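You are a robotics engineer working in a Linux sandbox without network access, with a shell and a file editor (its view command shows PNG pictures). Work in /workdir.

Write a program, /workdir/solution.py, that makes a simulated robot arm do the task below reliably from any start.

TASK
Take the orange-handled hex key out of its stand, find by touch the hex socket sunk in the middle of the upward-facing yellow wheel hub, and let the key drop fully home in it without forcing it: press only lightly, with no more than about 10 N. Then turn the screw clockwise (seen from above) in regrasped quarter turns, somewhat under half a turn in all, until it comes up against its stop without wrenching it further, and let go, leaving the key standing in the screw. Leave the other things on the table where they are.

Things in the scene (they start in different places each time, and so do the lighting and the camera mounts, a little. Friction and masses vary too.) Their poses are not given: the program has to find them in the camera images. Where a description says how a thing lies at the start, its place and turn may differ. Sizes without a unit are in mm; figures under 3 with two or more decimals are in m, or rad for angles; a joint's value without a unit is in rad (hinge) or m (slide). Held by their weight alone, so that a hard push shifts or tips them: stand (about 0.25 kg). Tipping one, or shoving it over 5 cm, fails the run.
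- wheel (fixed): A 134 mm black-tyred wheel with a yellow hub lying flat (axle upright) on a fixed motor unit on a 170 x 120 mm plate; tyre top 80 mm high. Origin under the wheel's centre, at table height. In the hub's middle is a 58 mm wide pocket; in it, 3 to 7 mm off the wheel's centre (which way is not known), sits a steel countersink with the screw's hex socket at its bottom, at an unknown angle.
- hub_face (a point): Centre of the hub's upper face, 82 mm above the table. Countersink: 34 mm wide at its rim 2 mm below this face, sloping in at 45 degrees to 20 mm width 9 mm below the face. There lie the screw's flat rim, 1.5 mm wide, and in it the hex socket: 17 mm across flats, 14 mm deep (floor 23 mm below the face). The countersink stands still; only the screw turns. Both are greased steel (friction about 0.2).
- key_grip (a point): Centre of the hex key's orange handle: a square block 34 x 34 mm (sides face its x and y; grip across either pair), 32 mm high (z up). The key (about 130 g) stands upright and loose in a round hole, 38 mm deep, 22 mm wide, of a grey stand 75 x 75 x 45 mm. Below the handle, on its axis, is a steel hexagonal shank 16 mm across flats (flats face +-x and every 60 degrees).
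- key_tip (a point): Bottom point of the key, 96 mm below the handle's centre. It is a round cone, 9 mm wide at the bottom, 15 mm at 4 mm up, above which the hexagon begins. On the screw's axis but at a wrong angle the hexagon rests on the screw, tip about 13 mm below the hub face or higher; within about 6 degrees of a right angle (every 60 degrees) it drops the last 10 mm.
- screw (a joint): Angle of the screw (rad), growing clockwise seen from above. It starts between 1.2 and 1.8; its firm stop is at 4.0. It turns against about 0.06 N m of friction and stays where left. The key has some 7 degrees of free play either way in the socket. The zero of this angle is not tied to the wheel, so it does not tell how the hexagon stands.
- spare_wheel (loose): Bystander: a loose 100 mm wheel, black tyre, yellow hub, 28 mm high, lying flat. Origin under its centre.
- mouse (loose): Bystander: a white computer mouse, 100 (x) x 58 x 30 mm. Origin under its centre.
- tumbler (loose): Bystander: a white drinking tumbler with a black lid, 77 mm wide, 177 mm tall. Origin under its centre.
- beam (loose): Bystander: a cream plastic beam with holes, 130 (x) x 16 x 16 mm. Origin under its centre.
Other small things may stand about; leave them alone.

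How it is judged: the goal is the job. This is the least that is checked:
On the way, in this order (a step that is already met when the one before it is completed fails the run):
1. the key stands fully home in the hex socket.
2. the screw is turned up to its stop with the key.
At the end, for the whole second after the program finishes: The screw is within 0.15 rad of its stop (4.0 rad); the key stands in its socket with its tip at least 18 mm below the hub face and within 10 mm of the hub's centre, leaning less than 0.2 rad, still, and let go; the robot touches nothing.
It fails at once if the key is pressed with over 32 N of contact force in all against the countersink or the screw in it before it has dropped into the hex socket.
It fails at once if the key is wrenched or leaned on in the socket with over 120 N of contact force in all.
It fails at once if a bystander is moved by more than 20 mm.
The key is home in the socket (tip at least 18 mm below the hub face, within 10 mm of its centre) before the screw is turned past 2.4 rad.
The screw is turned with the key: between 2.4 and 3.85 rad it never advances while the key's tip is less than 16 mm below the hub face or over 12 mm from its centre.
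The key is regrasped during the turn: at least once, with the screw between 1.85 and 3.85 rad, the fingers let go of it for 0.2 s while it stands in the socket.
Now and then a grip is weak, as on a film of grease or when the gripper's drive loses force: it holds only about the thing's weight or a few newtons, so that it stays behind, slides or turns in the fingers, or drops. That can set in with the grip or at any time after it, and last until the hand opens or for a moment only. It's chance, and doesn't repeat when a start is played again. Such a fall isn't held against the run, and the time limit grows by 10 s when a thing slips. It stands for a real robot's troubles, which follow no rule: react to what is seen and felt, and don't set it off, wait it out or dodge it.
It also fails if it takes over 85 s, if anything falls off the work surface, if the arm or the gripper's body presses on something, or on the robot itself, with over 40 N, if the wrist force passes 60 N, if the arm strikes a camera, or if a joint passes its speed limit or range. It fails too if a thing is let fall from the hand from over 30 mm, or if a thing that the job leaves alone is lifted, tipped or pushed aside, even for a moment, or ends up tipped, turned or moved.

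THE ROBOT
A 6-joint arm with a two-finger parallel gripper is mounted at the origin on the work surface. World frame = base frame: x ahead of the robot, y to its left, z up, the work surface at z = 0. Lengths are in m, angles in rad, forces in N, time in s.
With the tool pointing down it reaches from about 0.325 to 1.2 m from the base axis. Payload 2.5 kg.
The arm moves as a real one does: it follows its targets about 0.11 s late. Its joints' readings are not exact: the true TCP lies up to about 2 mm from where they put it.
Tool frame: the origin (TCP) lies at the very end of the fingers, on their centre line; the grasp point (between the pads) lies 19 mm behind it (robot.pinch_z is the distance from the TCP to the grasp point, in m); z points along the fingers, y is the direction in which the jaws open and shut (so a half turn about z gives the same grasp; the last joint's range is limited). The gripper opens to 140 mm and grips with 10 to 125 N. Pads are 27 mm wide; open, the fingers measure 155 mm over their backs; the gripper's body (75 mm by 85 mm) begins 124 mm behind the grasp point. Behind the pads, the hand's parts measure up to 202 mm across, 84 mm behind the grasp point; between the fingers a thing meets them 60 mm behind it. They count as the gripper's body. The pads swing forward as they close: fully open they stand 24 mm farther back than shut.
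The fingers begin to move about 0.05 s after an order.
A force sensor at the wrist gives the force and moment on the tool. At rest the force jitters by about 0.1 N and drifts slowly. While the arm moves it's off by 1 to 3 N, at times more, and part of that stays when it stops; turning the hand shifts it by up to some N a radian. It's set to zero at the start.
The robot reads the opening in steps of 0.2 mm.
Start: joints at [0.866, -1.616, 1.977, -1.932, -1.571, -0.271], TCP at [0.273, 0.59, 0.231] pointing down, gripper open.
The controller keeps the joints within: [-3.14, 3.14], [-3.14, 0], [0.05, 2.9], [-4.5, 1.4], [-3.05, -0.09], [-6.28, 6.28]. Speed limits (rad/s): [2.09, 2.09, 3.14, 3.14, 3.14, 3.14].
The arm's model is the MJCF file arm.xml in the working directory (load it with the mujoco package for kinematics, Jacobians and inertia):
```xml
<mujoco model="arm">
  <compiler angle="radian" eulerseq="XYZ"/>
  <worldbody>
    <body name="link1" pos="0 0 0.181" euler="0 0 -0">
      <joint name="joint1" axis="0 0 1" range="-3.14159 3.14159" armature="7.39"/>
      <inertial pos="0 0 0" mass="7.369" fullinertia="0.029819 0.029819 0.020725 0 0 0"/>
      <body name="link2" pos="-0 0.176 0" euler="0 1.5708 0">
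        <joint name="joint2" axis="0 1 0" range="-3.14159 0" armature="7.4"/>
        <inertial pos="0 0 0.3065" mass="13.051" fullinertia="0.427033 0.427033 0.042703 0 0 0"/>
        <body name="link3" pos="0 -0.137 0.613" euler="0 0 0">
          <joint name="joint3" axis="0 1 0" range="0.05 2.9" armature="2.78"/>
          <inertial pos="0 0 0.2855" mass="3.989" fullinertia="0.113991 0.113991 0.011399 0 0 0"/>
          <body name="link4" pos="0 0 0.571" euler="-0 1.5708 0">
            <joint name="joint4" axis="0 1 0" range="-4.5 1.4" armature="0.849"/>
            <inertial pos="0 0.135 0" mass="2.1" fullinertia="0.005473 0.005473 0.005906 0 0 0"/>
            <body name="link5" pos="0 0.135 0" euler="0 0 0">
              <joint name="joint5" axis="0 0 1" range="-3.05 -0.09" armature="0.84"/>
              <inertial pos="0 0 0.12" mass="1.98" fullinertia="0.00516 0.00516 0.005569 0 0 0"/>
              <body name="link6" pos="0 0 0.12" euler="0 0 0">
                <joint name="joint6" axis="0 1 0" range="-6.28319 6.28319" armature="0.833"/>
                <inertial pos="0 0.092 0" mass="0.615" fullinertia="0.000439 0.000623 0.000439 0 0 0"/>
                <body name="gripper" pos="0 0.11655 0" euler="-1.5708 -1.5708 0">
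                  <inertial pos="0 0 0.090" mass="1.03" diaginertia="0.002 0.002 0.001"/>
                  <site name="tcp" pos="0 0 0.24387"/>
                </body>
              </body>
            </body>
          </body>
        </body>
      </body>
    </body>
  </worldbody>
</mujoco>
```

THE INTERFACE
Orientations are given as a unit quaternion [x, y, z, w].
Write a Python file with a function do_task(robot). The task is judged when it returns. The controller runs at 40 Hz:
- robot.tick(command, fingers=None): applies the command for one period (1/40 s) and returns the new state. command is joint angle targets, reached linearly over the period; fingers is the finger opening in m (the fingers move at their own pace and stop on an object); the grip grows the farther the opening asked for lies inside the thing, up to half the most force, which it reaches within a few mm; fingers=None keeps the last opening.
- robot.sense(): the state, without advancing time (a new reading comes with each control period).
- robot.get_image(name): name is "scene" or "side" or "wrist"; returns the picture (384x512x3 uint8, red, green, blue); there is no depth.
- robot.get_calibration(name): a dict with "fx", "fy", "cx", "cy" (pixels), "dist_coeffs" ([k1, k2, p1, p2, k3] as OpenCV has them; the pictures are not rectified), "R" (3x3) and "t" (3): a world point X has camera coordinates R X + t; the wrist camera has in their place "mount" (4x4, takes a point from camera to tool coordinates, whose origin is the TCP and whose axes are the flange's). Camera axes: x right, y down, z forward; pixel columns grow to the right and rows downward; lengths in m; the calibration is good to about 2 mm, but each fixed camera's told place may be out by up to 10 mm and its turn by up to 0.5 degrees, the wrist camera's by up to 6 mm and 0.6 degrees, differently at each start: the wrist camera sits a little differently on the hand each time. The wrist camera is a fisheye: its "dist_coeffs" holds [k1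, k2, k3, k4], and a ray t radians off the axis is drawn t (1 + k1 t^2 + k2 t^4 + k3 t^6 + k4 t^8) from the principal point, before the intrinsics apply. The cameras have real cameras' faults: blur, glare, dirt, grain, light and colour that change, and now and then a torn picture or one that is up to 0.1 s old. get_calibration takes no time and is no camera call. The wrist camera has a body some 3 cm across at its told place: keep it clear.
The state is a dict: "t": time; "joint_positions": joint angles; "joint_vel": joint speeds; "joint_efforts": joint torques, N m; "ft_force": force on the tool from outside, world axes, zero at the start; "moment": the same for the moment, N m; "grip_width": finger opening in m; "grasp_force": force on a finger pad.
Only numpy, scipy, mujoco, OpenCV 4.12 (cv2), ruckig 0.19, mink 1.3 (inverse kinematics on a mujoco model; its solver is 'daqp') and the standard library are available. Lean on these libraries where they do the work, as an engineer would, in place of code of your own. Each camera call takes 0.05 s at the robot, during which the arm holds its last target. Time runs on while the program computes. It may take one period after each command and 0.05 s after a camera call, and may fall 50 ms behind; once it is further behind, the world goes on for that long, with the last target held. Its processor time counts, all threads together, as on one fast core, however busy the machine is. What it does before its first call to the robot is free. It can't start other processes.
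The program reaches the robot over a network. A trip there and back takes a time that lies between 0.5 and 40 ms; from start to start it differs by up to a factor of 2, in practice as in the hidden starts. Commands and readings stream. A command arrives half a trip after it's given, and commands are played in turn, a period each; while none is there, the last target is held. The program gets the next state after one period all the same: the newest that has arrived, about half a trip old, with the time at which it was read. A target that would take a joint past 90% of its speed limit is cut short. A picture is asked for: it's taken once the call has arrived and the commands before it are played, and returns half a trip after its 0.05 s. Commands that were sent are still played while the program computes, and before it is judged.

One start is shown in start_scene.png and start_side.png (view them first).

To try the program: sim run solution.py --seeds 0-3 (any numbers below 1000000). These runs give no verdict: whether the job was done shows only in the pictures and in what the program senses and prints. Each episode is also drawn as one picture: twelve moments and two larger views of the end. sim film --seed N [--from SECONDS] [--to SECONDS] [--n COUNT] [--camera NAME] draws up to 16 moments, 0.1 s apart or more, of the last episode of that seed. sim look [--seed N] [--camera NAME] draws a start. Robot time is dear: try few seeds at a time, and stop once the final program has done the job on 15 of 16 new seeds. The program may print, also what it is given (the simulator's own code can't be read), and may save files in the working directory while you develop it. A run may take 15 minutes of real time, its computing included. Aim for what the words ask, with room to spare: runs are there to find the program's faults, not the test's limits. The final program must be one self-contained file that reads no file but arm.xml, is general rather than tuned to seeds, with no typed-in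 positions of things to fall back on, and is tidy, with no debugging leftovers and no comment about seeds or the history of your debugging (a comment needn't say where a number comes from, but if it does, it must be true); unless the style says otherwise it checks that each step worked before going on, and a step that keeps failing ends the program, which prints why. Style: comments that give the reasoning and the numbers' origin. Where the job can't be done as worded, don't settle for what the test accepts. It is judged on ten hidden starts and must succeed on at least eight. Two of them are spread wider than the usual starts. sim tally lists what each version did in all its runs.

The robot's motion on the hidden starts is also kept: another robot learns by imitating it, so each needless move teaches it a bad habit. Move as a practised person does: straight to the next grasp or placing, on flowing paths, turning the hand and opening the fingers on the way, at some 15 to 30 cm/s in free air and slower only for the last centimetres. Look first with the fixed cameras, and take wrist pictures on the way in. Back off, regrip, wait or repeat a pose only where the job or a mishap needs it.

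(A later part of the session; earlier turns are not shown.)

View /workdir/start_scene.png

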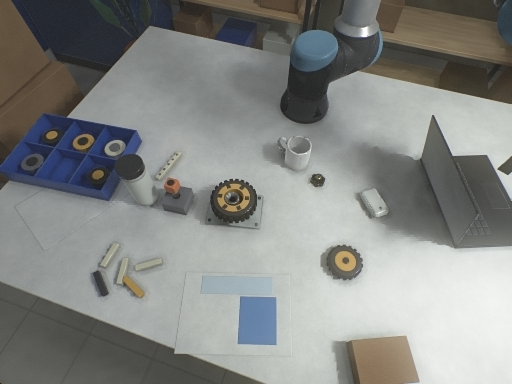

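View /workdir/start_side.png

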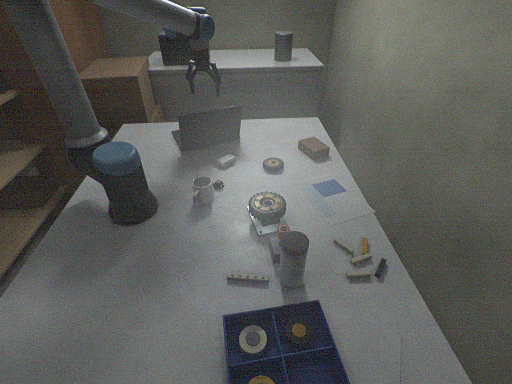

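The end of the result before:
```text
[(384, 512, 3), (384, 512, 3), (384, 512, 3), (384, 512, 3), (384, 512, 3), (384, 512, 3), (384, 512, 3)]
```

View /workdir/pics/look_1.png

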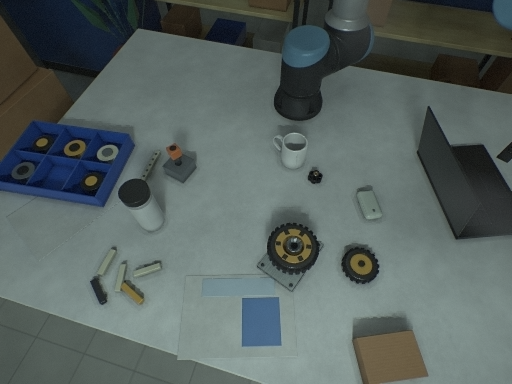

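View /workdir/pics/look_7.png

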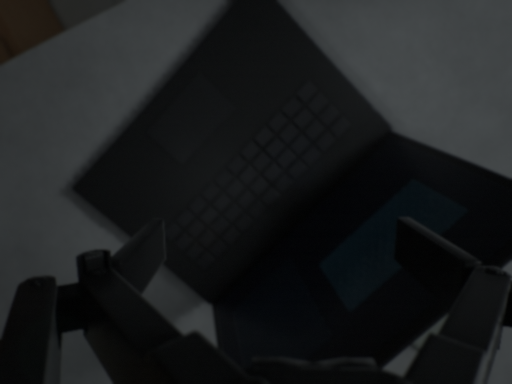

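```bash
cd /workdir; for s in 7 8 9 10 11 12 13; do sim look --seed $s; done; for s in 1 2 3 4 5 6; do sim look --seed $s --camera side; done; python -c "
import cv2,numpy as np
ims=[cv2.imread(f'pics/look_{i}.png') for i in list(range(2,7))+list(range(8,15))]
cv2.imwrite('m1.png',np.vstack([np.hstack(ims[i:i+4]) for i in (0,4,8)]))
ims=[cv2.imread(f'pics/look_{i}.png') for i in range(15,21)]
cv2.imwrite('m2.png',np.vstack([np.hstack(ims[i:i+3]) for i in (0,3)]))
"
```

View /workdir/m1.png

View /workdir/m2.png

```text
picture: /workdir/pics/look_8.png
picture: /workdir/pics/look_9.png
picture: /workdir/pics/look_10.png
picture: /workdir/pics/look_11.png
picture: /workdir/pics/look_12.png
picture: /workdir/pics/look_13.png
picture: /workdir/pics/look_14.png
picture: /workdir/pics/look_15.png
picture: /workdir/pics/look_16.png
picture: /workdir/pics/look_17.png
picture: /workdir/pics/look_18.png
picture: /workdir/pics/look_19.png
picture: /workdir/pics/look_20.png
```

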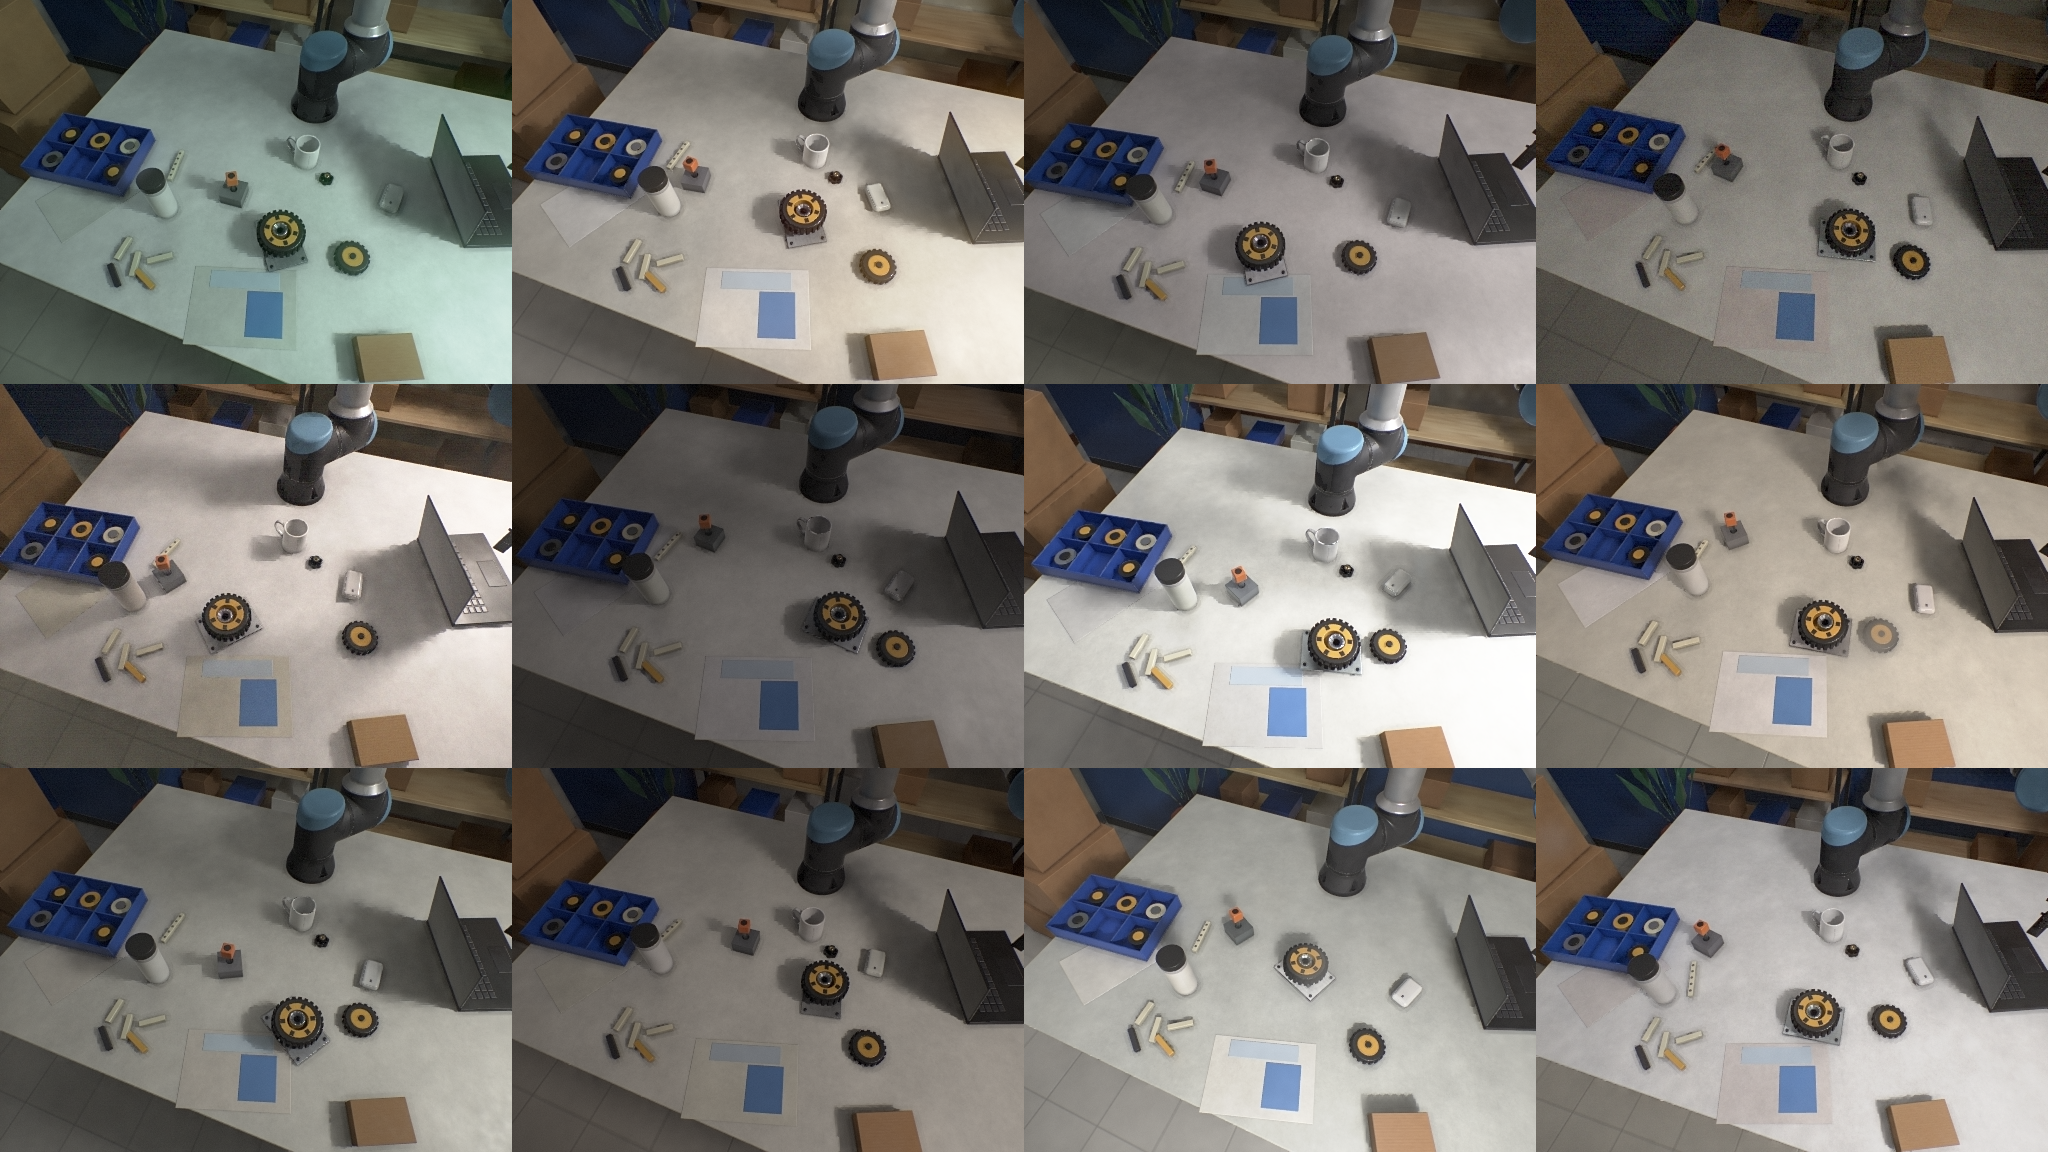

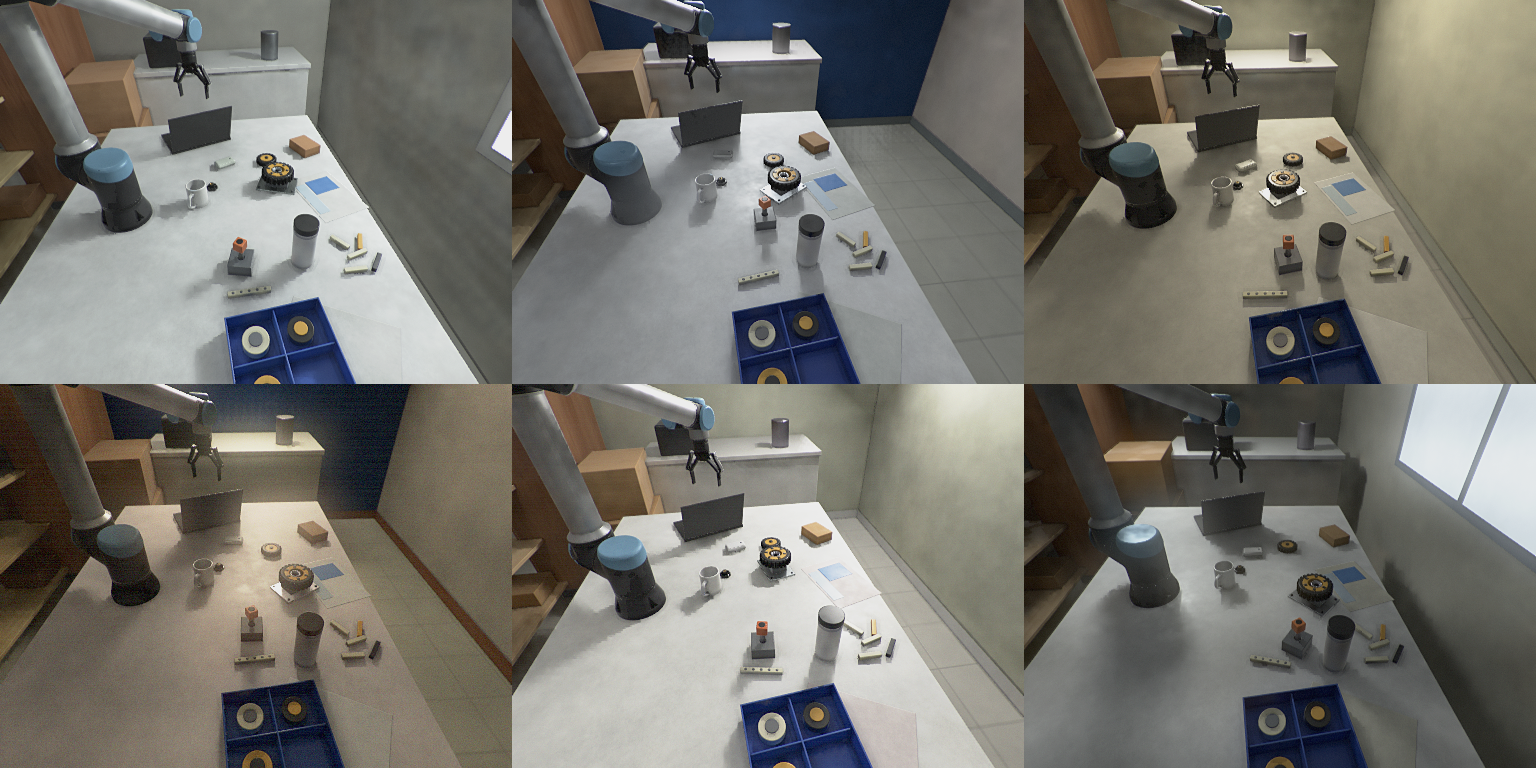

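```bash
cd /workdir; mkdir -p data; cat > grab.py <<'E'
import numpy as np, pickle, glob, time
def do_task(robot):
    n=len(glob.glob('/workdir/data/fix_*.pkl'))
    d={'cal':{c:robot.get_calibration(c) for c in ('scene','side','wrist')},'s0':robot.sense()}
    for c in ('scene','side'):
        d[c]=[robot.get_image(c) for _ in range(2)]
    d['wrist']=[robot.get_image('wrist')]
    d['s1']=robot.sense()
    pickle.dump(d,open(f'/workdir/data/fix_{n:02d}.pkl','wb'))
    if n==0: print(d['cal'],d['s0'],d['s1'],robot.pinch_z,[a for a in dir(robot) if not a.startswith('_')])
E
time sim run grab.py --seeds 0-13; ls data
```

```text
seed 0: ran (1.71 s)
  peaks (forces smoothed over 0.04 s; joint_speed as a share of its limit): {'wrist_N': 0.03, 'joint_speed': 0.0}
  printed:
    {'scene': {'fx': 308.744, 'fy': 308.312, 'cx': 260.764, 'cy': 198.948, 'dist_coeffs': array([0., 0., 0., 0., 0.]), 'R': array([[-0.33556497,  0.9419689 ,  0.00952618],
           [ 0.81295837,  0.29468586, -0.50225385],
           [-0.47591474, -0.16079441, -0.86466775]]), 't': array([ 0.18271445, -0.3671341 ,  1.24615968])}, 'side': {'fx': 292.944, 'fy': 292.98400000000004, 'cx': 257.092, 'cy': 187.996, 'dist_coeffs': array([-0.03299,  0.0374 ,  0.00034, -0.00014, -0.01302]), 'R': array([[ 0.99484117, -0.10135354,  0.00430115],
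           [-0.0566693 , -0.59040727, -0.80511356],
           [ 0.08414054,  0.80071637, -0.5931051 ]]), 't': array([-0.52446032,  0.08264824,  1.16704364])}, 'wrist': {'fx': 338.72, 'fy': 339.5733333333334, 'cx': 255.5, 'cy': 191.5, 'dist_coeffs': array([ 0.36997,  1.08953, -2.08584,  0.91086]), 'mount': array([[-6.35883544e-04, -9.78501228e-01, -2.06240011e-01,
             6.85614335e-02],
           [ 9.99999762e-01, -6.77044288e-04,  1.29001517e-04,
            -1.86173275e-02],
           [-2.65861764e-04, -2.06239880e-01,  9.78501426e-01,
            -2.23986769e-01],
           [ 0.00000000e+00,  0.00000000e+00,  0.00000000e+00,
             1.00000000e+00]])}} {'t': 0.0, 'joint_positions': array([ 0.8659989 , -1.61630037,  1.97740164, -1.93189961, -1.57080019,
           -0.27100271]), 'joint_vel': array([ 6.01396020e-04, -2.71201402e-04,  3.72815437e-04, -1.19923683e-03,
            8.48366036e-04, -9.56289096e-06]), 'joint_efforts': array([ 1.06051034e-02, -4.02432877e+01, -4.46977028e+01, -4.27594839e+00,
           -4.00191184e-03,  5.13868248e-03]), 'ft_force': array([0., 0., 0.]), 'moment': array([-6.43646531e-05, -9.05631232e-04,  5.47825751e-04]), 'grasp_force': 0.0, 'grip_width': 0.140058} {'t': 0.3917, 'joint_positions': array([ 0.8660002 , -1.6163015 ,  1.9773985 , -1.93189997, -1.57079892,
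           -0.27099994]), 'joint_vel': array([ 4.55419263e-04,  9.35770027e-05, -1.17891722e-06, -1.44855898e-04,
            1.81238760e-03, -4.17611322e-04]), 'joint_efforts': array([ 8.62551478e-03, -4.02800548e+01, -4.47048425e+01, -4.26337772e+00,
           -3.80255960e-03,  3.59584140e-03]), 'ft_force': array([ 0.0223726 ,  0.01405805, -0.03563733]), 'moment': array([ 0.00435525,  0.01365519, -0.00504162]), 'grasp_force': 0.0, 'grip_width': 0.140058} 0.0188 ['MotionError', 'get_calibration', 'get_image', 'pinch_z', 'sense', 'tick']
seed 1: ran (1.67 s)
  peaks (forces smoothed over 0.04 s; joint_speed as a share of its limit): {'wrist_N': 0.03, 'joint_speed': 0.0}
  printed:
    {'scene': {'fx': 308.744, 'fy': 308.312, 'cx': 260.764, 'cy': 198.948, 'dist_coeffs': array([0., 0., 0., 0., 0.]), 'R': array([[-0.27459607,  0.96153221,  0.00726643],
           [ 0.82653986,  0.2398928 , -0.50919869],
           [-0.4913541 , -0.13381797, -0.86061832]]), 't': array([ 0.14498098, -0.38678133,  1.21677125])}, 'side': {'fx': 292.944, 'fy': 292.98400000000004, 'cx': 257.092, 'cy': 187.996, 'dist_coeffs': array([-0.03299,  0.0374 ,  0.00034, -0.00014, -0.01302]), 'R': array([[ 0.99201821, -0.12382693, -0.02380698],
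           [-0.09377905, -0.59830092, -0.79576473],
           [ 0.08429336,  0.79164569, -0.60513777]]), 't': array([-0.52056382,  0.10416537,  1.16564779])}, 'wrist': {'fx': 338.72, 'fy': 339.5733333333334, 'cx': 255.5, 'cy': 191.5, 'dist_coeffs': array([ 0.36997,  1.08953, -2.08584,  0.91086]), 'mount': array([[-6.35883544e-04, -9.78501228e-01, -2.06240011e-01,
             6.85612679e-02],
           [ 9.99999762e-01, -6.77044288e-04,  1.29001517e-04,
            -1.86166122e-02],
           [-2.65861764e-04, -2.06239880e-01,  9.78501426e-01,
            -2.23988881e-01],
           [ 0.00000000e+00,  0.00000000e+00,  0.00000000e+00,
             1.00000000e+00]])}} {'t': 0.0, 'joint_positions': array([ 0.86600022, -1.61629916,  1.97739979, -1.93190093, -1.57079982,
           -0.27099921]), 'joint_vel': array([-3.76143252e-06,  1.55392397e-04,  5.01885089e-04, -8.71446127e-04,
            2.53233033e-03,  7.54006842e-04]), 'joint_efforts': array([ 1.33996908e-02, -4.02601866e+01, -4.46913246e+01, -4.27403458e+00,
            1.02386833e-02,  1.19846572e-02]), 'ft_force': array([0., 0., 0.]), 'moment': array([0.01049678, 0.00699745, 0.0039553 ]), 'grasp_force': 0.0, 'grip_width': 0.140058} {'t': 0.3667, 'joint_positions': array([ 0.86599895, -1.61629944,  1.97740017, -1.93189856, -1.57080023,
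           -0.27100153]), 'joint_vel': array([ 2.56822255e-04, -5.33582022e-04, -3.27497190e-04,  2.42631592e-04,
            3.92841879e-04, -3.97418093e-05]), 'joint_efforts': array([-1.74568834e-02, -4.02844955e+01, -4.46959557e+01, -4.26669141e+00,
            6.45490164e-03,  2.56100195e-02]), 'ft_force': array([ 0.19053138, -0.02920162,  0.00042271]), 'moment': array([-0.00851893, -0.00196225, -0.00087606]), 'grasp_force': 0.0, 'grip_width': 0.140058} 0.0188 ['MotionError', 'get_calibration', 'get_image', 'pinch_z', 'sense', 'tick']
seed 2: ran (1.67 s)
  peaks (forces smoothed over 0.04 s; joint_speed as a share of its limit): {'wrist_N': 0.03, 'joint_speed': 0.0}
  printed:
    {'scene': {'fx': 308.744, 'fy': 308.312, 'cx': 260.764, 'cy': 198.948, 'dist_coeffs': array([0., 0., 0., 0., 0.]), 'R': array([[-0.34384161,  0.93899752, -0.0075241 ],
           [ 0.80755361,  0.29160161, -0.51266526],
           [-0.47919737, -0.18235176, -0.8585556 ]]), 't': array([ 0.20345821, -0.37890418,  1.24150673])}, 'side': {'fx': 292.944, 'fy': 292.98400000000004, 'cx': 257.092, 'cy': 187.996, 'dist_coeffs': array([-0.03299,  0.0374 ,  0.00034, -0.00014, -0.01302]), 'R': array([[ 0.9931118 , -0.11637253,  0.01365231],
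           [-0.06178735, -0.61912834, -0.7828553 ],
           [ 0.09955538,  0.77661929, -0.62205401]]), 't': array([-0.54016136,  0.08257956,  1.16761148])}, 'wrist': {'fx': 338.72, 'fy': 339.5733333333334, 'cx': 255.5, 'cy': 191.5, 'dist_coeffs': array([ 0.36997,  1.08953, -2.08584,  0.91086]), 'mount': array([[-6.35883544e-04, -9.78501228e-01, -2.06240011e-01,
             6.85589966e-02],
           [ 9.99999762e-01, -6.77044288e-04,  1.29001517e-04,
            -1.86162941e-02],
           [-2.65861764e-04, -2.06239880e-01,  9.78501426e-01,
            -2.23990965e-01],
           [ 0.00000000e+00,  0.00000000e+00,  0.00000000e+00,
             1.00000000e+00]])}} {'t': 0.0, 'joint_positions': array([ 0.866002  , -1.61629911,  1.97740064, -1.93189974, -1.57080126,
           -0.27099815]), 'joint_vel': array([-0.00011289, -0.00039098,  0.00180567, -0.00051928,  0.0021083 ,
           -0.00065303]), 'joint_efforts': array([ 1.06513987e-02, -4.02715462e+01, -4.46982064e+01, -4.27620530e+00,
           -2.83256794e-03, -9.29904274e-03]), 'ft_force': array([0., 0., 0.]), 'moment': array([-0.00016114,  0.00152495,  0.00114996]), 'grasp_force': 0.0, 'grip_width': 0.140058} {'t': 0.3667, 'joint_positions': array([ 0.86600032, -1.61630038,  1.97739824, -1.93189979, -1.57080237,
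           -0.27099958]), 'joint_vel': array([-0.00012235,  0.00016795,  0.00030651,  0.00056355, -0.00026785,
            0.00045175]), 'joint_efforts': array([ 1.77383726e-02, -4.02683260e+01, -4.46970153e+01, -4.25617863e+00,
           -8.07726157e-03,  2.40812563e-03]), 'ft_force': array([-0.17438387, -0.08977905,  0.08879286]), 'moment': array([ 0.00422985,  0.00169986, -0.00163617]), 'grasp_force': 0.0, 'grip_width': 0.140058} 0.0188 ['MotionError', 'get_calibration', 'get_image', 'pinch_z', 'sense', 'tick']
seed 3: ran (1.68 s)
  peaks (forces smoothed over 0.04 s; joint_speed as a share of its limit): {'wrist_N': 0.03, 'joint_speed': 0.0}
  printed:
    {'scene': {'fx': 308.744, 'fy': 308.312, 'cx': 260.764, 'cy': 198.948, 'dist_coeffs': array([0., 0., 0., 0., 0.]), 'R': array([[-0.32347925,  0.94621401, -0.00634174],
           [ 0.81604782,  0.27557461, -0.50805963],
           [-0.47898552, -0.16952191, -0.86129855]]), 't': array([ 0.19553952, -0.38446299,  1.24095984])}, 'side': {'fx': 292.944, 'fy': 292.98400000000004, 'cx': 257.092, 'cy': 187.996, 'dist_coeffs': array([-0.03299,  0.0374 ,  0.00034, -0.00014, -0.01302]), 'R': array([[ 0.99351053, -0.11326833,  0.01034923],
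           [-0.06011226, -0.60014168, -0.79763179],
           [ 0.09655742,  0.79183347, -0.6030559 ]]), 't': array([-0.51615979,  0.08673232,  1.14257488])}, 'wrist': {'fx': 338.72, 'fy': 339.5733333333334, 'cx': 255.5, 'cy': 191.5, 'dist_coeffs': array([ 0.36997,  1.08953, -2.08584,  0.91086]), 'mount': array([[-6.35883544e-04, -9.78501228e-01, -2.06240011e-01,
             6.85603861e-02],
           [ 9.99999762e-01, -6.77044288e-04,  1.29001517e-04,
            -1.86170751e-02],
           [-2.65861764e-04, -2.06239880e-01,  9.78501426e-01,
            -2.23988057e-01],
           [ 0.00000000e+00,  0.00000000e+00,  0.00000000e+00,
             1.00000000e+00]])}} {'t': 0.0, 'joint_positions': array([ 0.86600071, -1.61629935,  1.97739932, -1.93189989, -1.57079804,
           -0.27099991]), 'joint_vel': array([-0.00025701,  0.00043837,  0.00134494, -0.00034509,  0.00140517,
           -0.00044753]), 'joint_efforts': array([-1.34571237e-04, -4.02906314e+01, -4.47011097e+01, -4.26174738e+00,
            3.24865790e-03, -1.86418337e-03]), 'ft_force': array([0., 0., 0.]), 'moment': array([-0.00826353,  0.0012943 ,  0.0062995 ]), 'grasp_force': 0.0, 'grip_width': 0.140058} {'t': 0.375, 'joint_positions': array([ 0.86599999, -1.61629966,  1.97739877, -1.93189906, -1.57080006,
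           -0.27099799]), 'joint_vel': array([-7.06720007e-04,  5.55102486e-05,  2.93475059e-04,  1.01112113e-03,
           -1.07989684e-04, -4.10161375e-04]), 'joint_efforts': array([-8.92000874e-03, -4.02822539e+01, -4.46880486e+01, -4.28585067e+00,
           -8.61496567e-03, -3.79874630e-03]), 'ft_force': array([-0.00412102, -0.05683065, -0.02553378]), 'moment': array([ 0.00950175,  0.00357212, -0.00602305]), 'grasp_force': 0.0, 'grip_width': 0.140058} 0.0188 ['MotionError', 'get_calibration', 'get_image', 'pinch_z', 'sense', 'tick']
seed 4: ran (1.71 s)
  peaks (forces smoothed over 0.04 s; joint_speed as a share of its limit): {'wrist_N': 0.03, 'joint_speed': 0.0}
seed 5: ran (1.63 s)
  peaks (forces smoothed over 0.04 s; joint_speed as a share of its limit): {'wrist_N': 0.03, 'joint_speed': 0.0}
seed 6: ran (1.67 s)
  peaks (forces smoothed over 0.04 s; joint_speed as a share of its limit): {'wrist_N': 0.03, 'joint_speed': 0.0}
seed 7: ran (1.7 s)
  peaks (forces smoothed over 0.04 s; joint_speed as a share of its limit): {'wrist_N': 0.03, 'joint_speed': 0.0}
seed 8: ran (1.67 s)
  peaks (forces smoothed over 0.04 s; joint_speed as a share of its limit): {'wrist_N': 0.03, 'joint_speed': 0.0}
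seed 9: ran (1.71 s)
  peaks (forces smoothed over 0.04 s; joint_speed as a share of its limit): {'wrist_N': 0.03, 'joint_speed': 0.0}
seed 10: ran (1.65 s)
  peaks (forces smoothed over 0.04 s; joint_speed as a share of its limit): {'wrist_N': 0.03, 'joint_speed': 0.0}
seed 11: ran (1.65 s)
  peaks (forces smoothed over 0.04 s; joint_speed as a share of its limit): {'wrist_N': 0.03, 'joint_speed': 0.0}
seed 12: ran (1.69 s)
  peaks (forces smoothed over 0.04 s; joint_speed as a share of its limit): {'wrist_N': 0.03, 'joint_speed': 0.0}
seed 13: ran (1.63 s)
  peaks (forces smoothed over 0.04 s; joint_speed as a share of its limit): {'wrist_N': 0.03, 'joint_speed': 0.0}
14 run
fix_00.pkl
fix_01.pkl
fix_02.pkl
fix_03.pkl
fix_04.pkl
fix_05.pkl

real	0m23.608s
user	0m0.043s
sys	0m0.011s
```

```bash
cd /workdir; rm data/*; cat > grab.py <<'E'
import numpy as np, pickle
def do_task(robot):
    d={'cal':{c:robot.get_calibration(c) for c in ('scene','side','wrist')},'s0':robot.sense()}
    for c in ('scene','side','wrist'):
        d[c]=[robot.get_image(c) for _ in range(2)]
    n=int(abs(d['cal']['scene']['t'][0])*1e7)
    pickle.dump(d,open(f'/workdir/data/fix_{n}.pkl','wb'))
    print(n)
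E
sim run grab.py --seeds 0-23 | grep -v peaks | tr '\n' ' ' > grab.log; python - <<'E'
import re,os
for s,n in re.findall(r'seed (\d+): ran \S+ s\)\s+printed:\s+(\d+)',open('grab.log').read()): os.rename(f'data/fix_{n}.pkl',f'data/fix_s{int(s):02d}.pkl')
E
ls data
cat > ortho.py <<'E'
import cv2,numpy as np,pickle,glob
def proj(c,P):
    return cv2.projectPoints(P.reshape(-1,3),cv2.Rodrigues(c['R'])[0],c['t'],np.array([[c['fx'],0,c['cx']],[0,c['fy'],c['cy']],[0,0,1]]),c['dist_coeffs'])[0].reshape(P.shape[:-1]+(2,)).astype(np.float32)
X,Y=np.meshgrid(np.arange(.2,.9,.002),np.arange(-.6,.4,.002),indexing='ij')
P=np.dstack([X,Y,X*0+.1])
out=[];w=[]
for f in sorted(glob.glob('data/fix_s*'))[:8]:
    d=pickle.load(open(f,'rb'))
    out.append(np.hstack([cv2.remap(d[c][0],proj(d['cal'][c],P),None,1) for c in ('scene','side')]))
cv2.imwrite('m1.png',np.vstack([np.hstack(out[i:i+2]) for i in range(0,8,2)])[...,::-1])
for f in sorted(glob.glob('data/fix_s*'))[:12]:
    w.append(pickle.load(open(f,'rb'))['wrist'][0])
cv2.imwrite('m2.png',np.vstack([np.hstack(w[i:i+4]) for i in range(0,12,4)])[...,::-1])
for c in ('scene','side'): print(-d['cal'][c]['R'].T@d['cal'][c]['t'])
E
python ortho.py
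```

View /workdir/m1.png

View /workdir/m2.png

```text
fix_s00.pkl
fix_s01.pkl
fix_s02.pkl
fix_s03.pkl
fix_s04.pkl
fix_s05.pkl
fix_s06.pkl
fix_s07.pkl
fix_s08.pkl
fix_s09.pkl
fix_s10.pkl
fix_s11.pkl
fix_s12.pkl
fix_s13.pkl
fix_s14.pkl
fix_s15.pkl
fix_s16.pkl
fix_s17.pkl
fix_s18.pkl
fix_s19.pkl
fix_s20.pkl
fix_s21.pkl
fix_s22.pkl
fix_s23.pkl
[0.94602162 0.12257477 0.84982709]
[ 0.40882267 -0.94086197  0.78385276]
```

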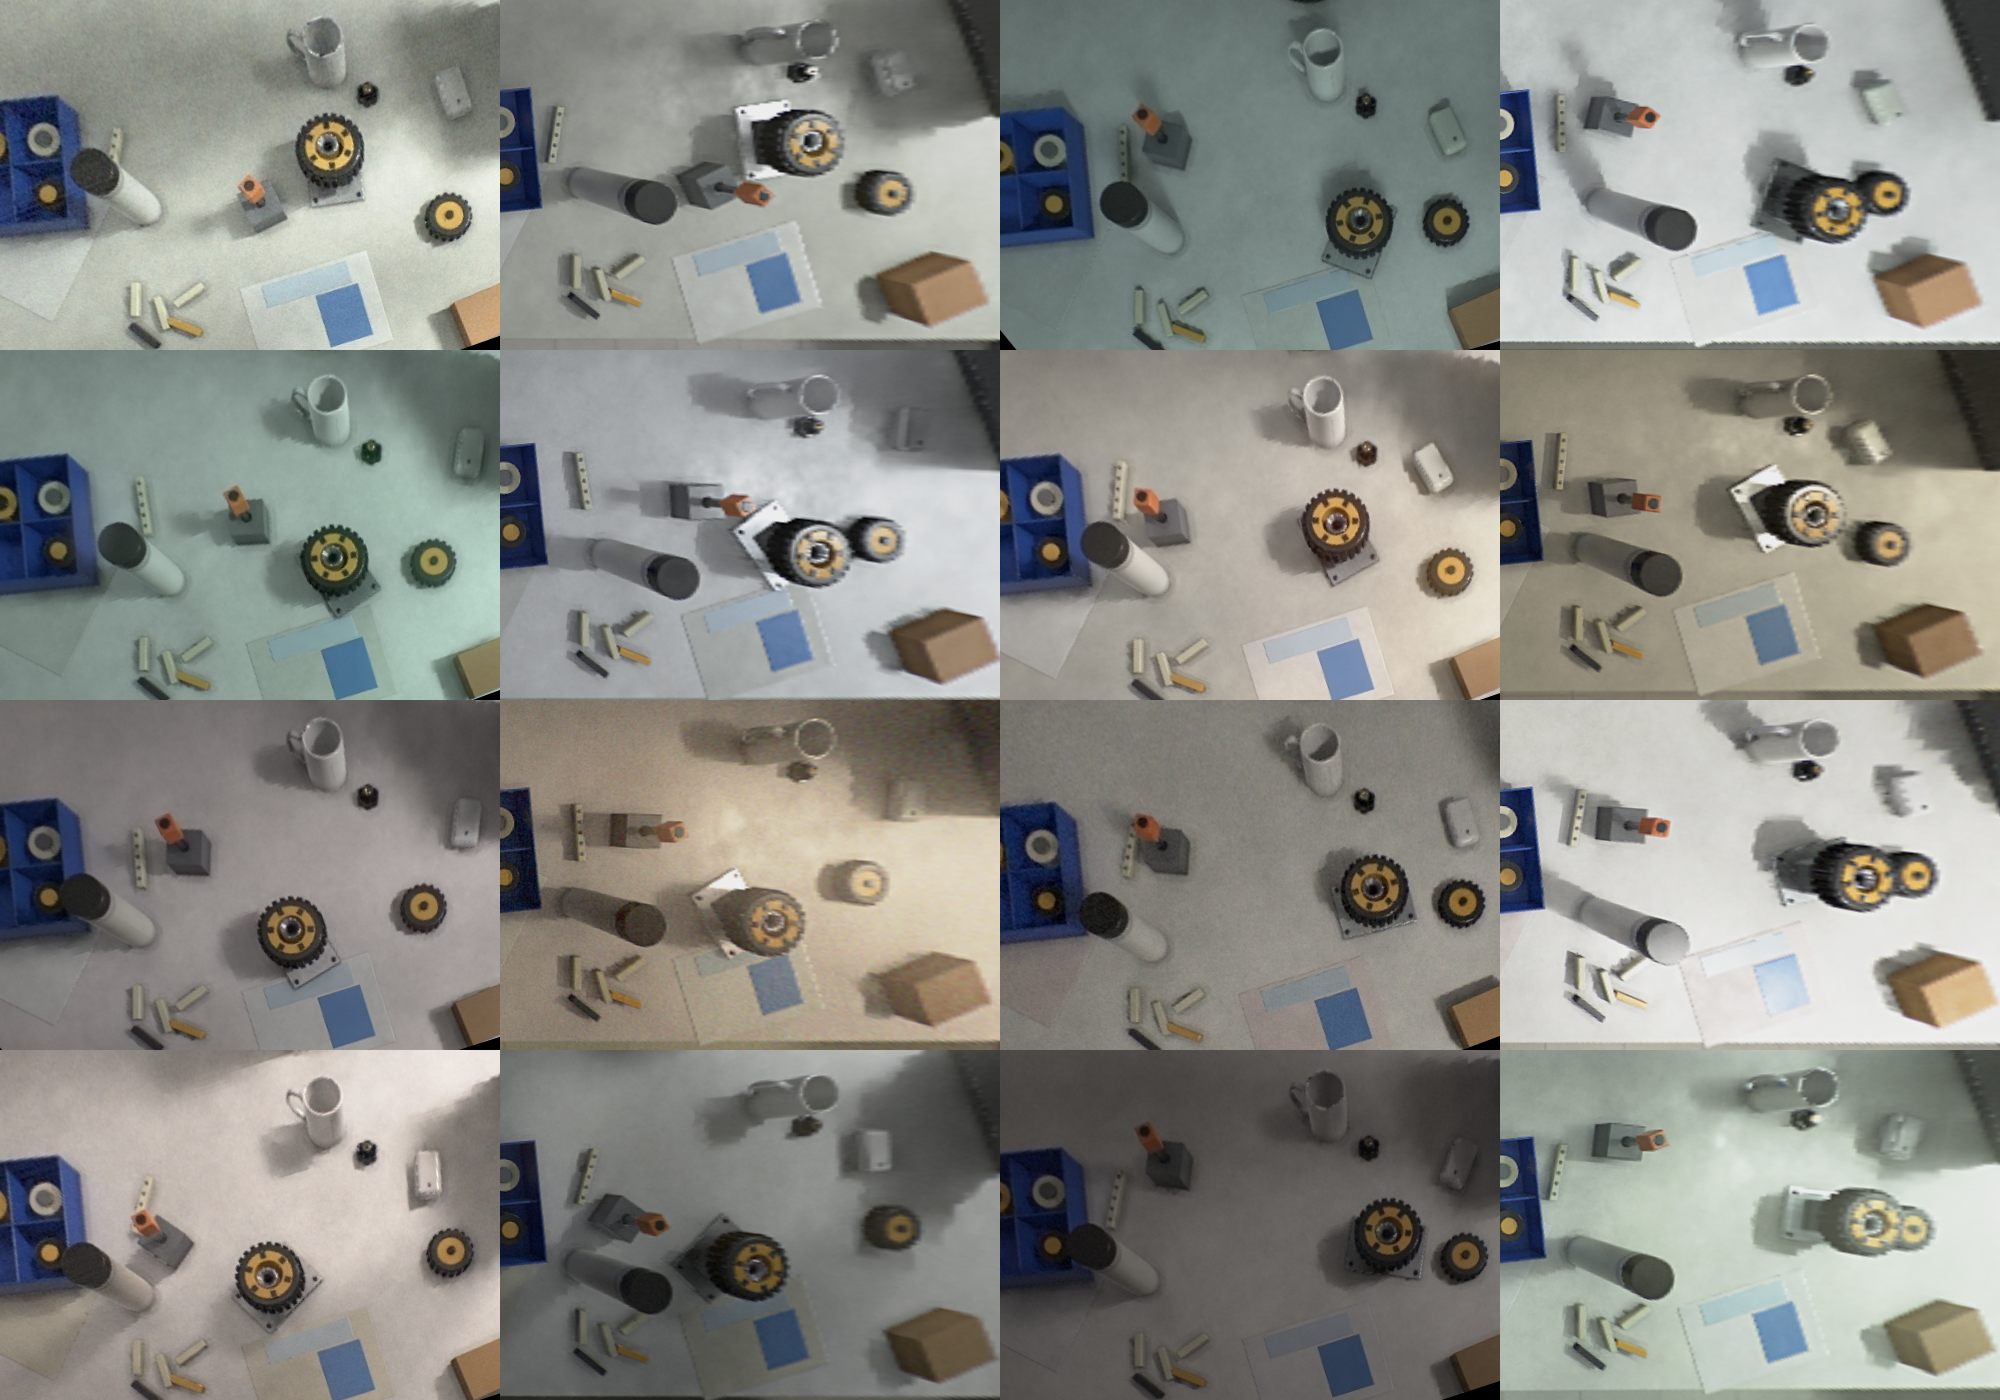

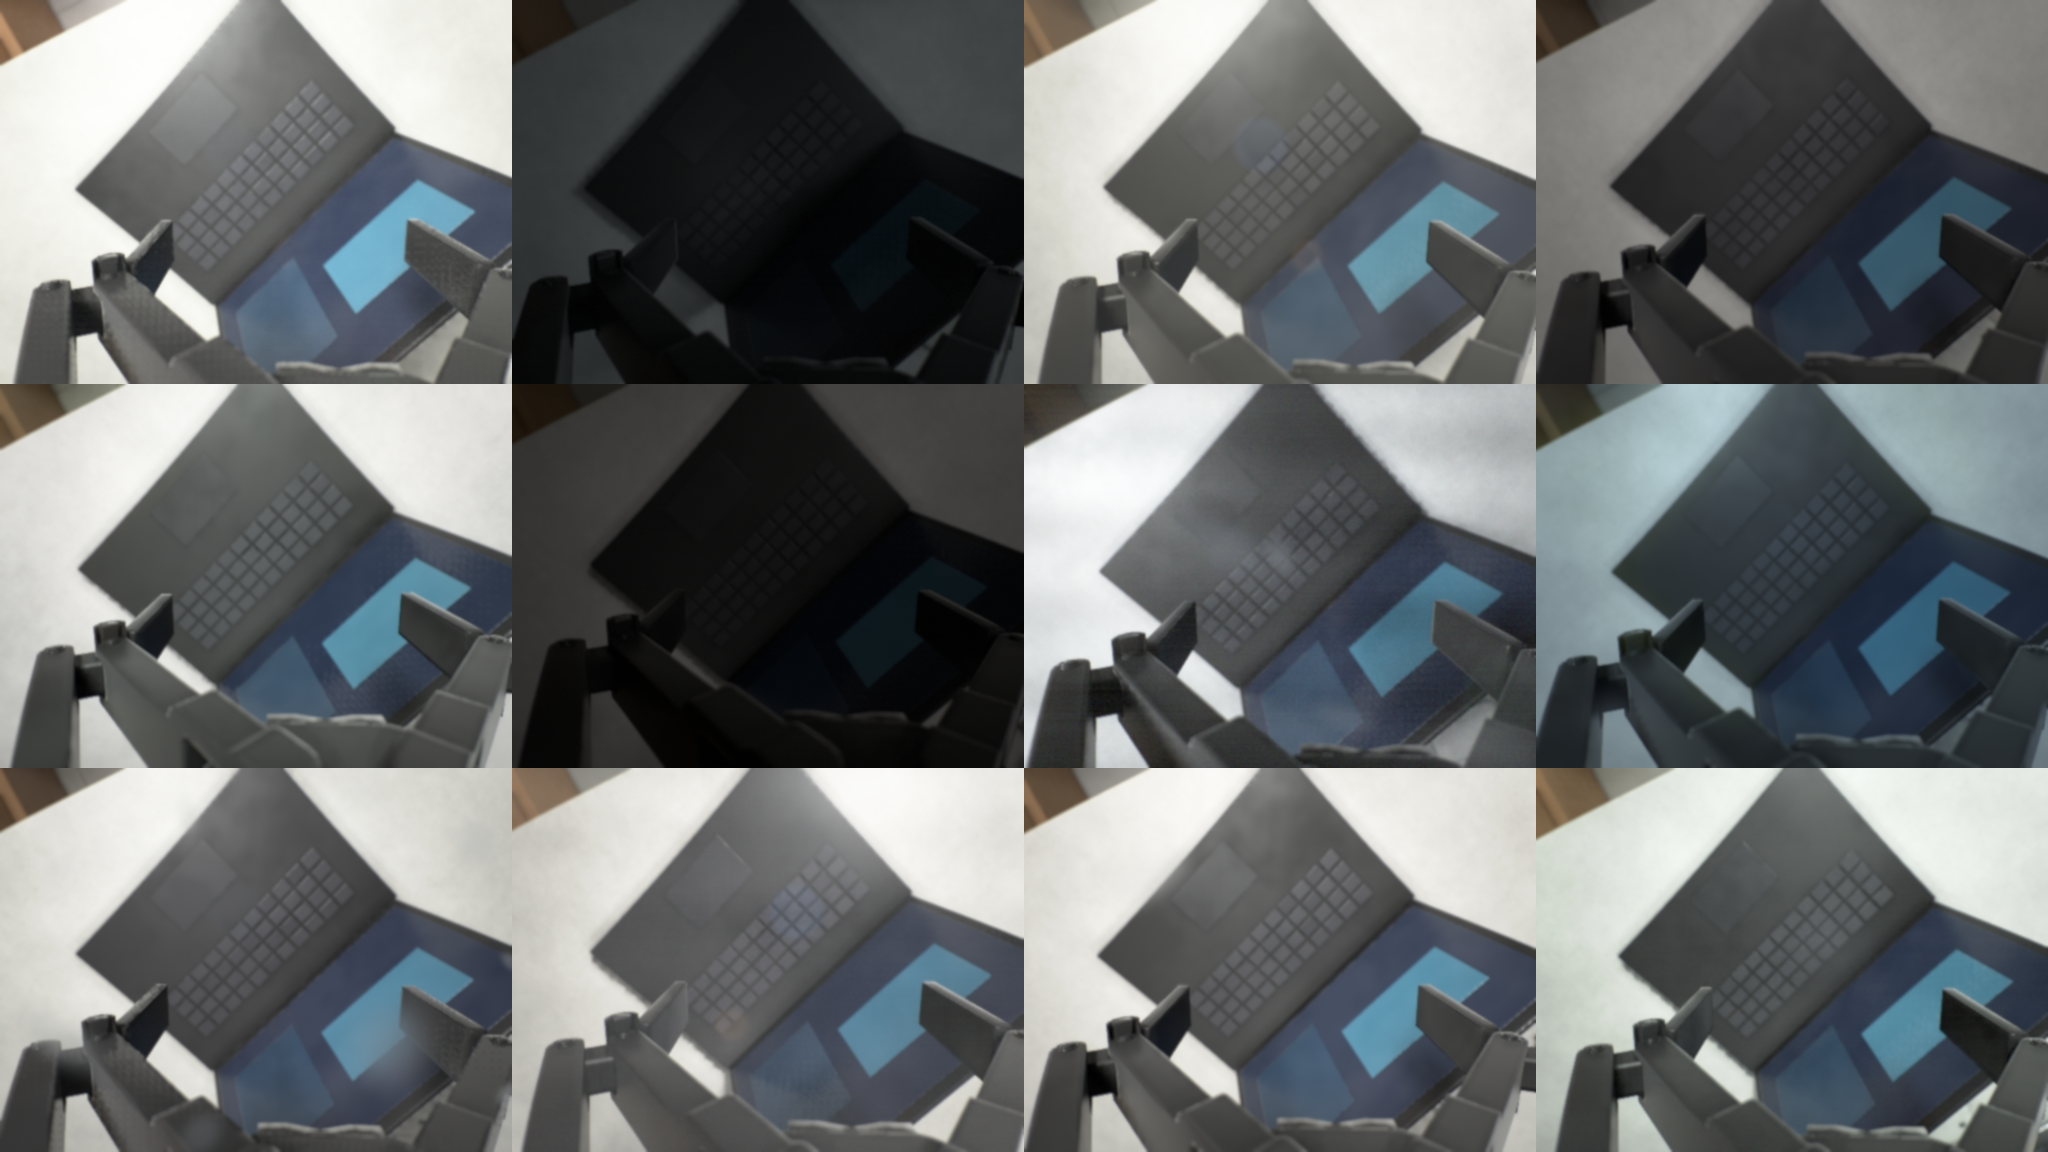

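```bash
cd /workdir; cat > fx.py <<'E'
import cv2,numpy as np,pickle,glob,time
def proj(c,P):
    p=P@c['R'].T+c['t']; x,y=p[...,0]/p[...,2],p[...,1]/p[...,2]
    k1,k2,p1,p2,k3=c['dist_coeffs']; r=x*x+y*y; s=1+r*(k1+r*(k2+r*k3))
    return np.stack([c['fx']*(x*s+2*p1*x*y+p2*(r+2*x*x))+c['cx'],c['fy']*(y*s+p1*(r+2*y*y)+2*p2*x*y)+c['cy']],-1).astype(np.float32)
S=.004
X,Y=np.meshgrid(np.arange(.2,.95,S),np.arange(-.65,.5,S),indexing='ij')
def ortho(d,c,z):
    im=cv2.remap(d[c][0],proj(d['cal'][c],np.dstack([X,Y,X*0+z])),None,1,borderMode=cv2.BORDER_REPLICATE).astype(np.float32)
    return im/np.median(im[::4,::4].reshape(-1,3),0)
def ring(f,a,b):
    n=int(b/S)+1; g=np.arange(-n,n+1)*S; r=np.hypot(*np.meshgrid(g,g)); k=((r>=a)&(r<=b)).astype(np.float32)
    return cv2.filter2D(f,-1,k/k.sum())
def peaks(s):
    s=s.copy();o=[]
    for _ in range(2):
        i=np.unravel_index(s.argmax(),s.shape);o.append((round(X[i],3),round(Y[i],3),round(float(s[i]),2)));s[np.hypot(X-X[i],Y-Y[i])<.07]=-9
    return f'({o[0][0]:.3f},{o[0][1]:6.3f}) {o[0][2]:.2f}/{o[1][2]:.2f}'
for f in sorted(glob.glob('data/fix_s*')):
    d=pickle.load(open(f,'rb'));K=[];W=[];T=[]
    for c in ('scene','side'):
        r,g,b=cv2.split(ortho(d,c,.105)); o=np.clip(((r-g)-.5*abs(g-b))/(r+g+b+.3)*5,0,1)
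        K.append(ring(o,0,.02)-ring(o,.035,.05))
        r,g,b=cv2.split(ortho(d,c,.082)); y=np.clip((np.minimum(r,1.5*g)-b)/(r+g+b+.3)*4,0,1)
        W.append(ring(y,.03,.046)-.5*ring(y,0,.014)-.5*ring(y,.054,.066))
        im=ortho(d,c,.177); v=np.log(im.max(2)+.05)
        T.append(np.minimum(ring(v,.044,.054),-.3)-ring(v,0,.034))
    print(f[-7:-4],'K',peaks(K[0]),peaks(K[1]),peaks(K[0]+K[1]),'W',peaks(W[0]),peaks(W[1]),peaks(W[0]+W[1]),'T',peaks(T[0]),peaks(T[0]+T[1]))
E
python fx.py
```

```text
s00 K (0.584,-0.094) 0.38/0.12 (0.584,-0.106) 0.45/0.11 (0.584,-0.098) 0.76/0.14 W (0.480, 0.054) 0.66/0.22 (0.488, 0.050) 0.41/0.20 (0.480, 0.054) 1.02/0.30 T (0.204,-0.006) 0.65/0.61 (0.580,-0.366) 0.96/0.56
s01 K (0.444,-0.302) 0.55/0.13 (0.432,-0.326) 0.51/0.13 (0.436,-0.310) 0.88/0.13 W (0.632, 0.118) 0.70/0.20 (0.624, 0.098) 0.77/0.31 (0.628, 0.110) 1.15/0.32 T (0.640,-0.310) 0.70/0.49 (0.636,-0.318) 1.02/0.62
s02 K (0.512,-0.122) 0.36/0.08 (0.508,-0.142) 0.47/0.10 (0.508,-0.130) 0.71/0.12 W (0.604, 0.066) 0.74/0.20 (0.616, 0.058) 0.39/0.20 (0.608, 0.062) 1.09/0.29 T (0.240,-0.650) 0.79/0.56 (0.628,-0.314) 0.94/0.67
s03 K (0.504,-0.306) 0.52/0.21 (0.504,-0.322) 0.45/0.09 (0.504,-0.306) 0.87/0.21 W (0.528, 0.070) 0.53/0.21 (0.536, 0.050) 0.25/0.20 (0.536, 0.062) 0.69/0.30 T (0.624,-0.346) 0.62/0.62 (0.624,-0.350) 0.89/0.57
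s04 K (0.464,-0.258) 0.57/0.10 (0.464,-0.270) 0.25/0.16 (0.464,-0.258) 0.76/0.15 W (0.648,-0.022) 0.66/0.24 (0.652,-0.030) 0.34/0.21 (0.652,-0.026) 0.99/0.27 T (0.204,-0.010) 0.75/0.69 (0.628,-0.370) 0.88/0.61
s05 K (0.456,-0.302) 0.66/0.11 (0.452,-0.306) 0.53/0.09 (0.452,-0.306) 1.16/0.11 W (0.568, 0.150) 0.71/0.20 (0.560, 0.158) 0.65/0.22 (0.564, 0.154) 1.31/0.34 T (0.660,-0.346) 1.04/0.74 (0.568,-0.650) 0.92/0.85
s06 K (0.548,-0.306) 0.44/0.08 (0.548,-0.306) 0.42/0.06 (0.548,-0.306) 0.87/0.10 W (0.644,-0.066) 0.65/0.27 (0.640,-0.066) 0.73/0.21 (0.644,-0.066) 1.38/0.33 T (0.664,-0.370) 0.71/0.54 (0.660,-0.370) 1.45/0.69
s07 K (0.380,-0.298) 0.52/0.09 (0.384,-0.310) 0.29/0.05 (0.380,-0.302) 0.78/0.10 W (0.556, 0.178) 0.73/0.21 (0.552, 0.174) 0.33/0.20 (0.552, 0.178) 1.04/0.30 T (0.628,-0.358) 0.73/0.73 (0.628,-0.362) 1.02/0.65
s08 K (0.532,-0.166) 0.45/0.11 (0.520,-0.190) 0.34/0.10 (0.524,-0.174) 0.65/0.11 W (0.644, 0.150) 0.65/0.26 (0.628, 0.134) 0.46/0.18 (0.636, 0.146) 0.81/0.26 T (0.616,-0.330) 0.61/0.60 (0.612,-0.334) 0.83/0.50
s09 K (0.380,-0.290) 0.51/0.10 (0.376,-0.302) 0.41/0.10 (0.376,-0.290) 0.86/0.12 W (0.612, 0.106) 0.69/0.20 (0.604, 0.098) 0.32/0.14 (0.608, 0.102) 0.97/0.31 T (0.596,-0.318) 0.72/0.64 (0.500, 0.498) 0.61/0.54
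s10 K (0.540,-0.106) 0.52/0.10 (0.532,-0.106) 0.25/0.11 (0.536,-0.106) 0.75/0.15 W (0.660, 0.146) 0.69/0.20 (0.656, 0.154) 0.38/0.17 (0.660, 0.150) 1.02/0.23 T (0.208,-0.010) 0.68/0.65 (0.636,-0.318) 0.68/0.57
s11 K (0.408,-0.150) 0.62/0.11 (0.408,-0.150) 0.33/0.10 (0.408,-0.150) 0.94/0.17 W (0.484, 0.142) 0.73/0.21 (0.488, 0.154) 0.30/0.17 (0.484, 0.146) 0.97/0.31 T (0.200,-0.022) 0.91/0.86 (0.200,-0.018) 0.81/0.79
s12 K (0.412,-0.250) 0.51/0.12 (0.392,-0.258) 0.48/0.14 (0.404,-0.254) 0.84/0.13 W (0.476, 0.014) 0.49/0.19 (0.456, 0.018) 0.74/0.16 (0.464, 0.018) 0.99/0.28 T (0.660,-0.314) 0.63/0.45 (0.652,-0.318) 0.83/0.61
s13 K (0.452,-0.350) 0.53/0.10 (0.452,-0.358) 0.33/0.09 (0.452,-0.350) 0.83/0.11 W (0.624, 0.078) 0.64/0.23 (0.616, 0.074) 0.45/0.15 (0.620, 0.074) 1.07/0.30 T (0.672,-0.394) 0.74/0.58 (0.672,-0.394) 0.61/0.50
s14 K (0.404,-0.270) 0.58/0.14 (0.396,-0.298) 0.46/0.19 (0.400,-0.278) 0.88/0.19 W (0.656, 0.086) 0.68/0.20 (0.648, 0.062) 0.44/0.16 (0.652, 0.078) 0.86/0.31 T (0.644,-0.314) 1.00/0.58 (0.568,-0.622) 0.62/0.56
s15 K (0.432,-0.302) 0.65/0.11 (0.424,-0.318) 0.53/0.22 (0.428,-0.306) 1.12/0.20 W (0.556, 0.066) 0.73/0.19 (0.556, 0.058) 0.33/0.16 (0.556, 0.062) 1.02/0.29 T (0.656,-0.342) 0.82/0.58 (0.656,-0.342) 0.70/0.60
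s16 K (0.596,-0.138) 0.55/0.09 (0.588,-0.162) 0.54/0.10 (0.588,-0.142) 0.89/0.11 W (0.588, 0.086) 0.57/0.14 (0.580, 0.070) 0.70/0.18 (0.584, 0.074) 1.01/0.29 T (0.636,-0.294) 0.54/0.52 (0.572,-0.610) 0.64/0.62
s17 K (0.396,-0.222) 0.51/0.08 (0.380,-0.234) 0.45/0.10 (0.388,-0.226) 0.79/0.12 W (0.628, 0.030) 0.71/0.25 (0.612, 0.022) 0.62/0.21 (0.620, 0.022) 1.18/0.30 T (0.236,-0.006) 0.65/0.64 (0.652,-0.386) 0.88/0.47
s18 K (0.344,-0.310) 0.54/0.16 (0.332,-0.322) 0.44/0.14 (0.336,-0.314) 0.87/0.17 W (0.580, 0.126) 0.61/0.21 (0.572, 0.134) 0.44/0.15 (0.580, 0.130) 0.97/0.32 T (0.244,-0.650) 0.81/0.74 (0.588,-0.362) 0.87/0.56
s19 K (0.576,-0.098) 0.46/0.06 (0.580,-0.114) 0.46/0.08 (0.580,-0.102) 0.78/0.08 W (0.432, 0.178) 0.66/0.20 (0.440, 0.170) 0.40/0.19 (0.436, 0.170) 1.01/0.27 T (0.612,-0.334) 0.67/0.58 (0.620,-0.334) 0.91/0.65
s20 K (0.476,-0.286) 0.50/0.09 (0.476,-0.302) 0.34/0.10 (0.476,-0.286) 0.80/0.09 W (0.420, 0.026) 0.66/0.22 (0.420, 0.010) 0.20/0.19 (0.424, 0.022) 0.79/0.31 T (0.208,-0.022) 0.85/0.78 (0.632,-0.370) 0.98/0.76
s21 K (0.512,-0.314) 0.47/0.10 (0.508,-0.326) 0.37/0.14 (0.508,-0.318) 0.78/0.14 W (0.496, 0.162) 0.49/0.25 (0.496, 0.142) 0.40/0.18 (0.496, 0.154) 0.74/0.25 T (0.648,-0.366) 0.52/0.34 (0.496,-0.602) 0.48/0.43
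s22 K (0.476,-0.174) 0.37/0.10 (0.480,-0.182) 0.47/0.13 (0.480,-0.178) 0.81/0.16 W (0.616, 0.078) 0.49/0.20 (0.628, 0.078) 0.76/0.20 (0.624, 0.078) 1.22/0.33 T (0.644,-0.282) 0.63/0.44 (0.644,-0.290) 1.33/0.79
s23 K (0.464,-0.170) 0.49/0.09 (0.456,-0.198) 0.47/0.10 (0.460,-0.178) 0.75/0.10 W (0.604,-0.022) 0.70/0.21 (0.596,-0.038) 0.61/0.20 (0.596,-0.030) 1.10/0.27 T (0.200,-0.010) 0.77/0.64 (0.592,-0.302) 0.82/0.42
```

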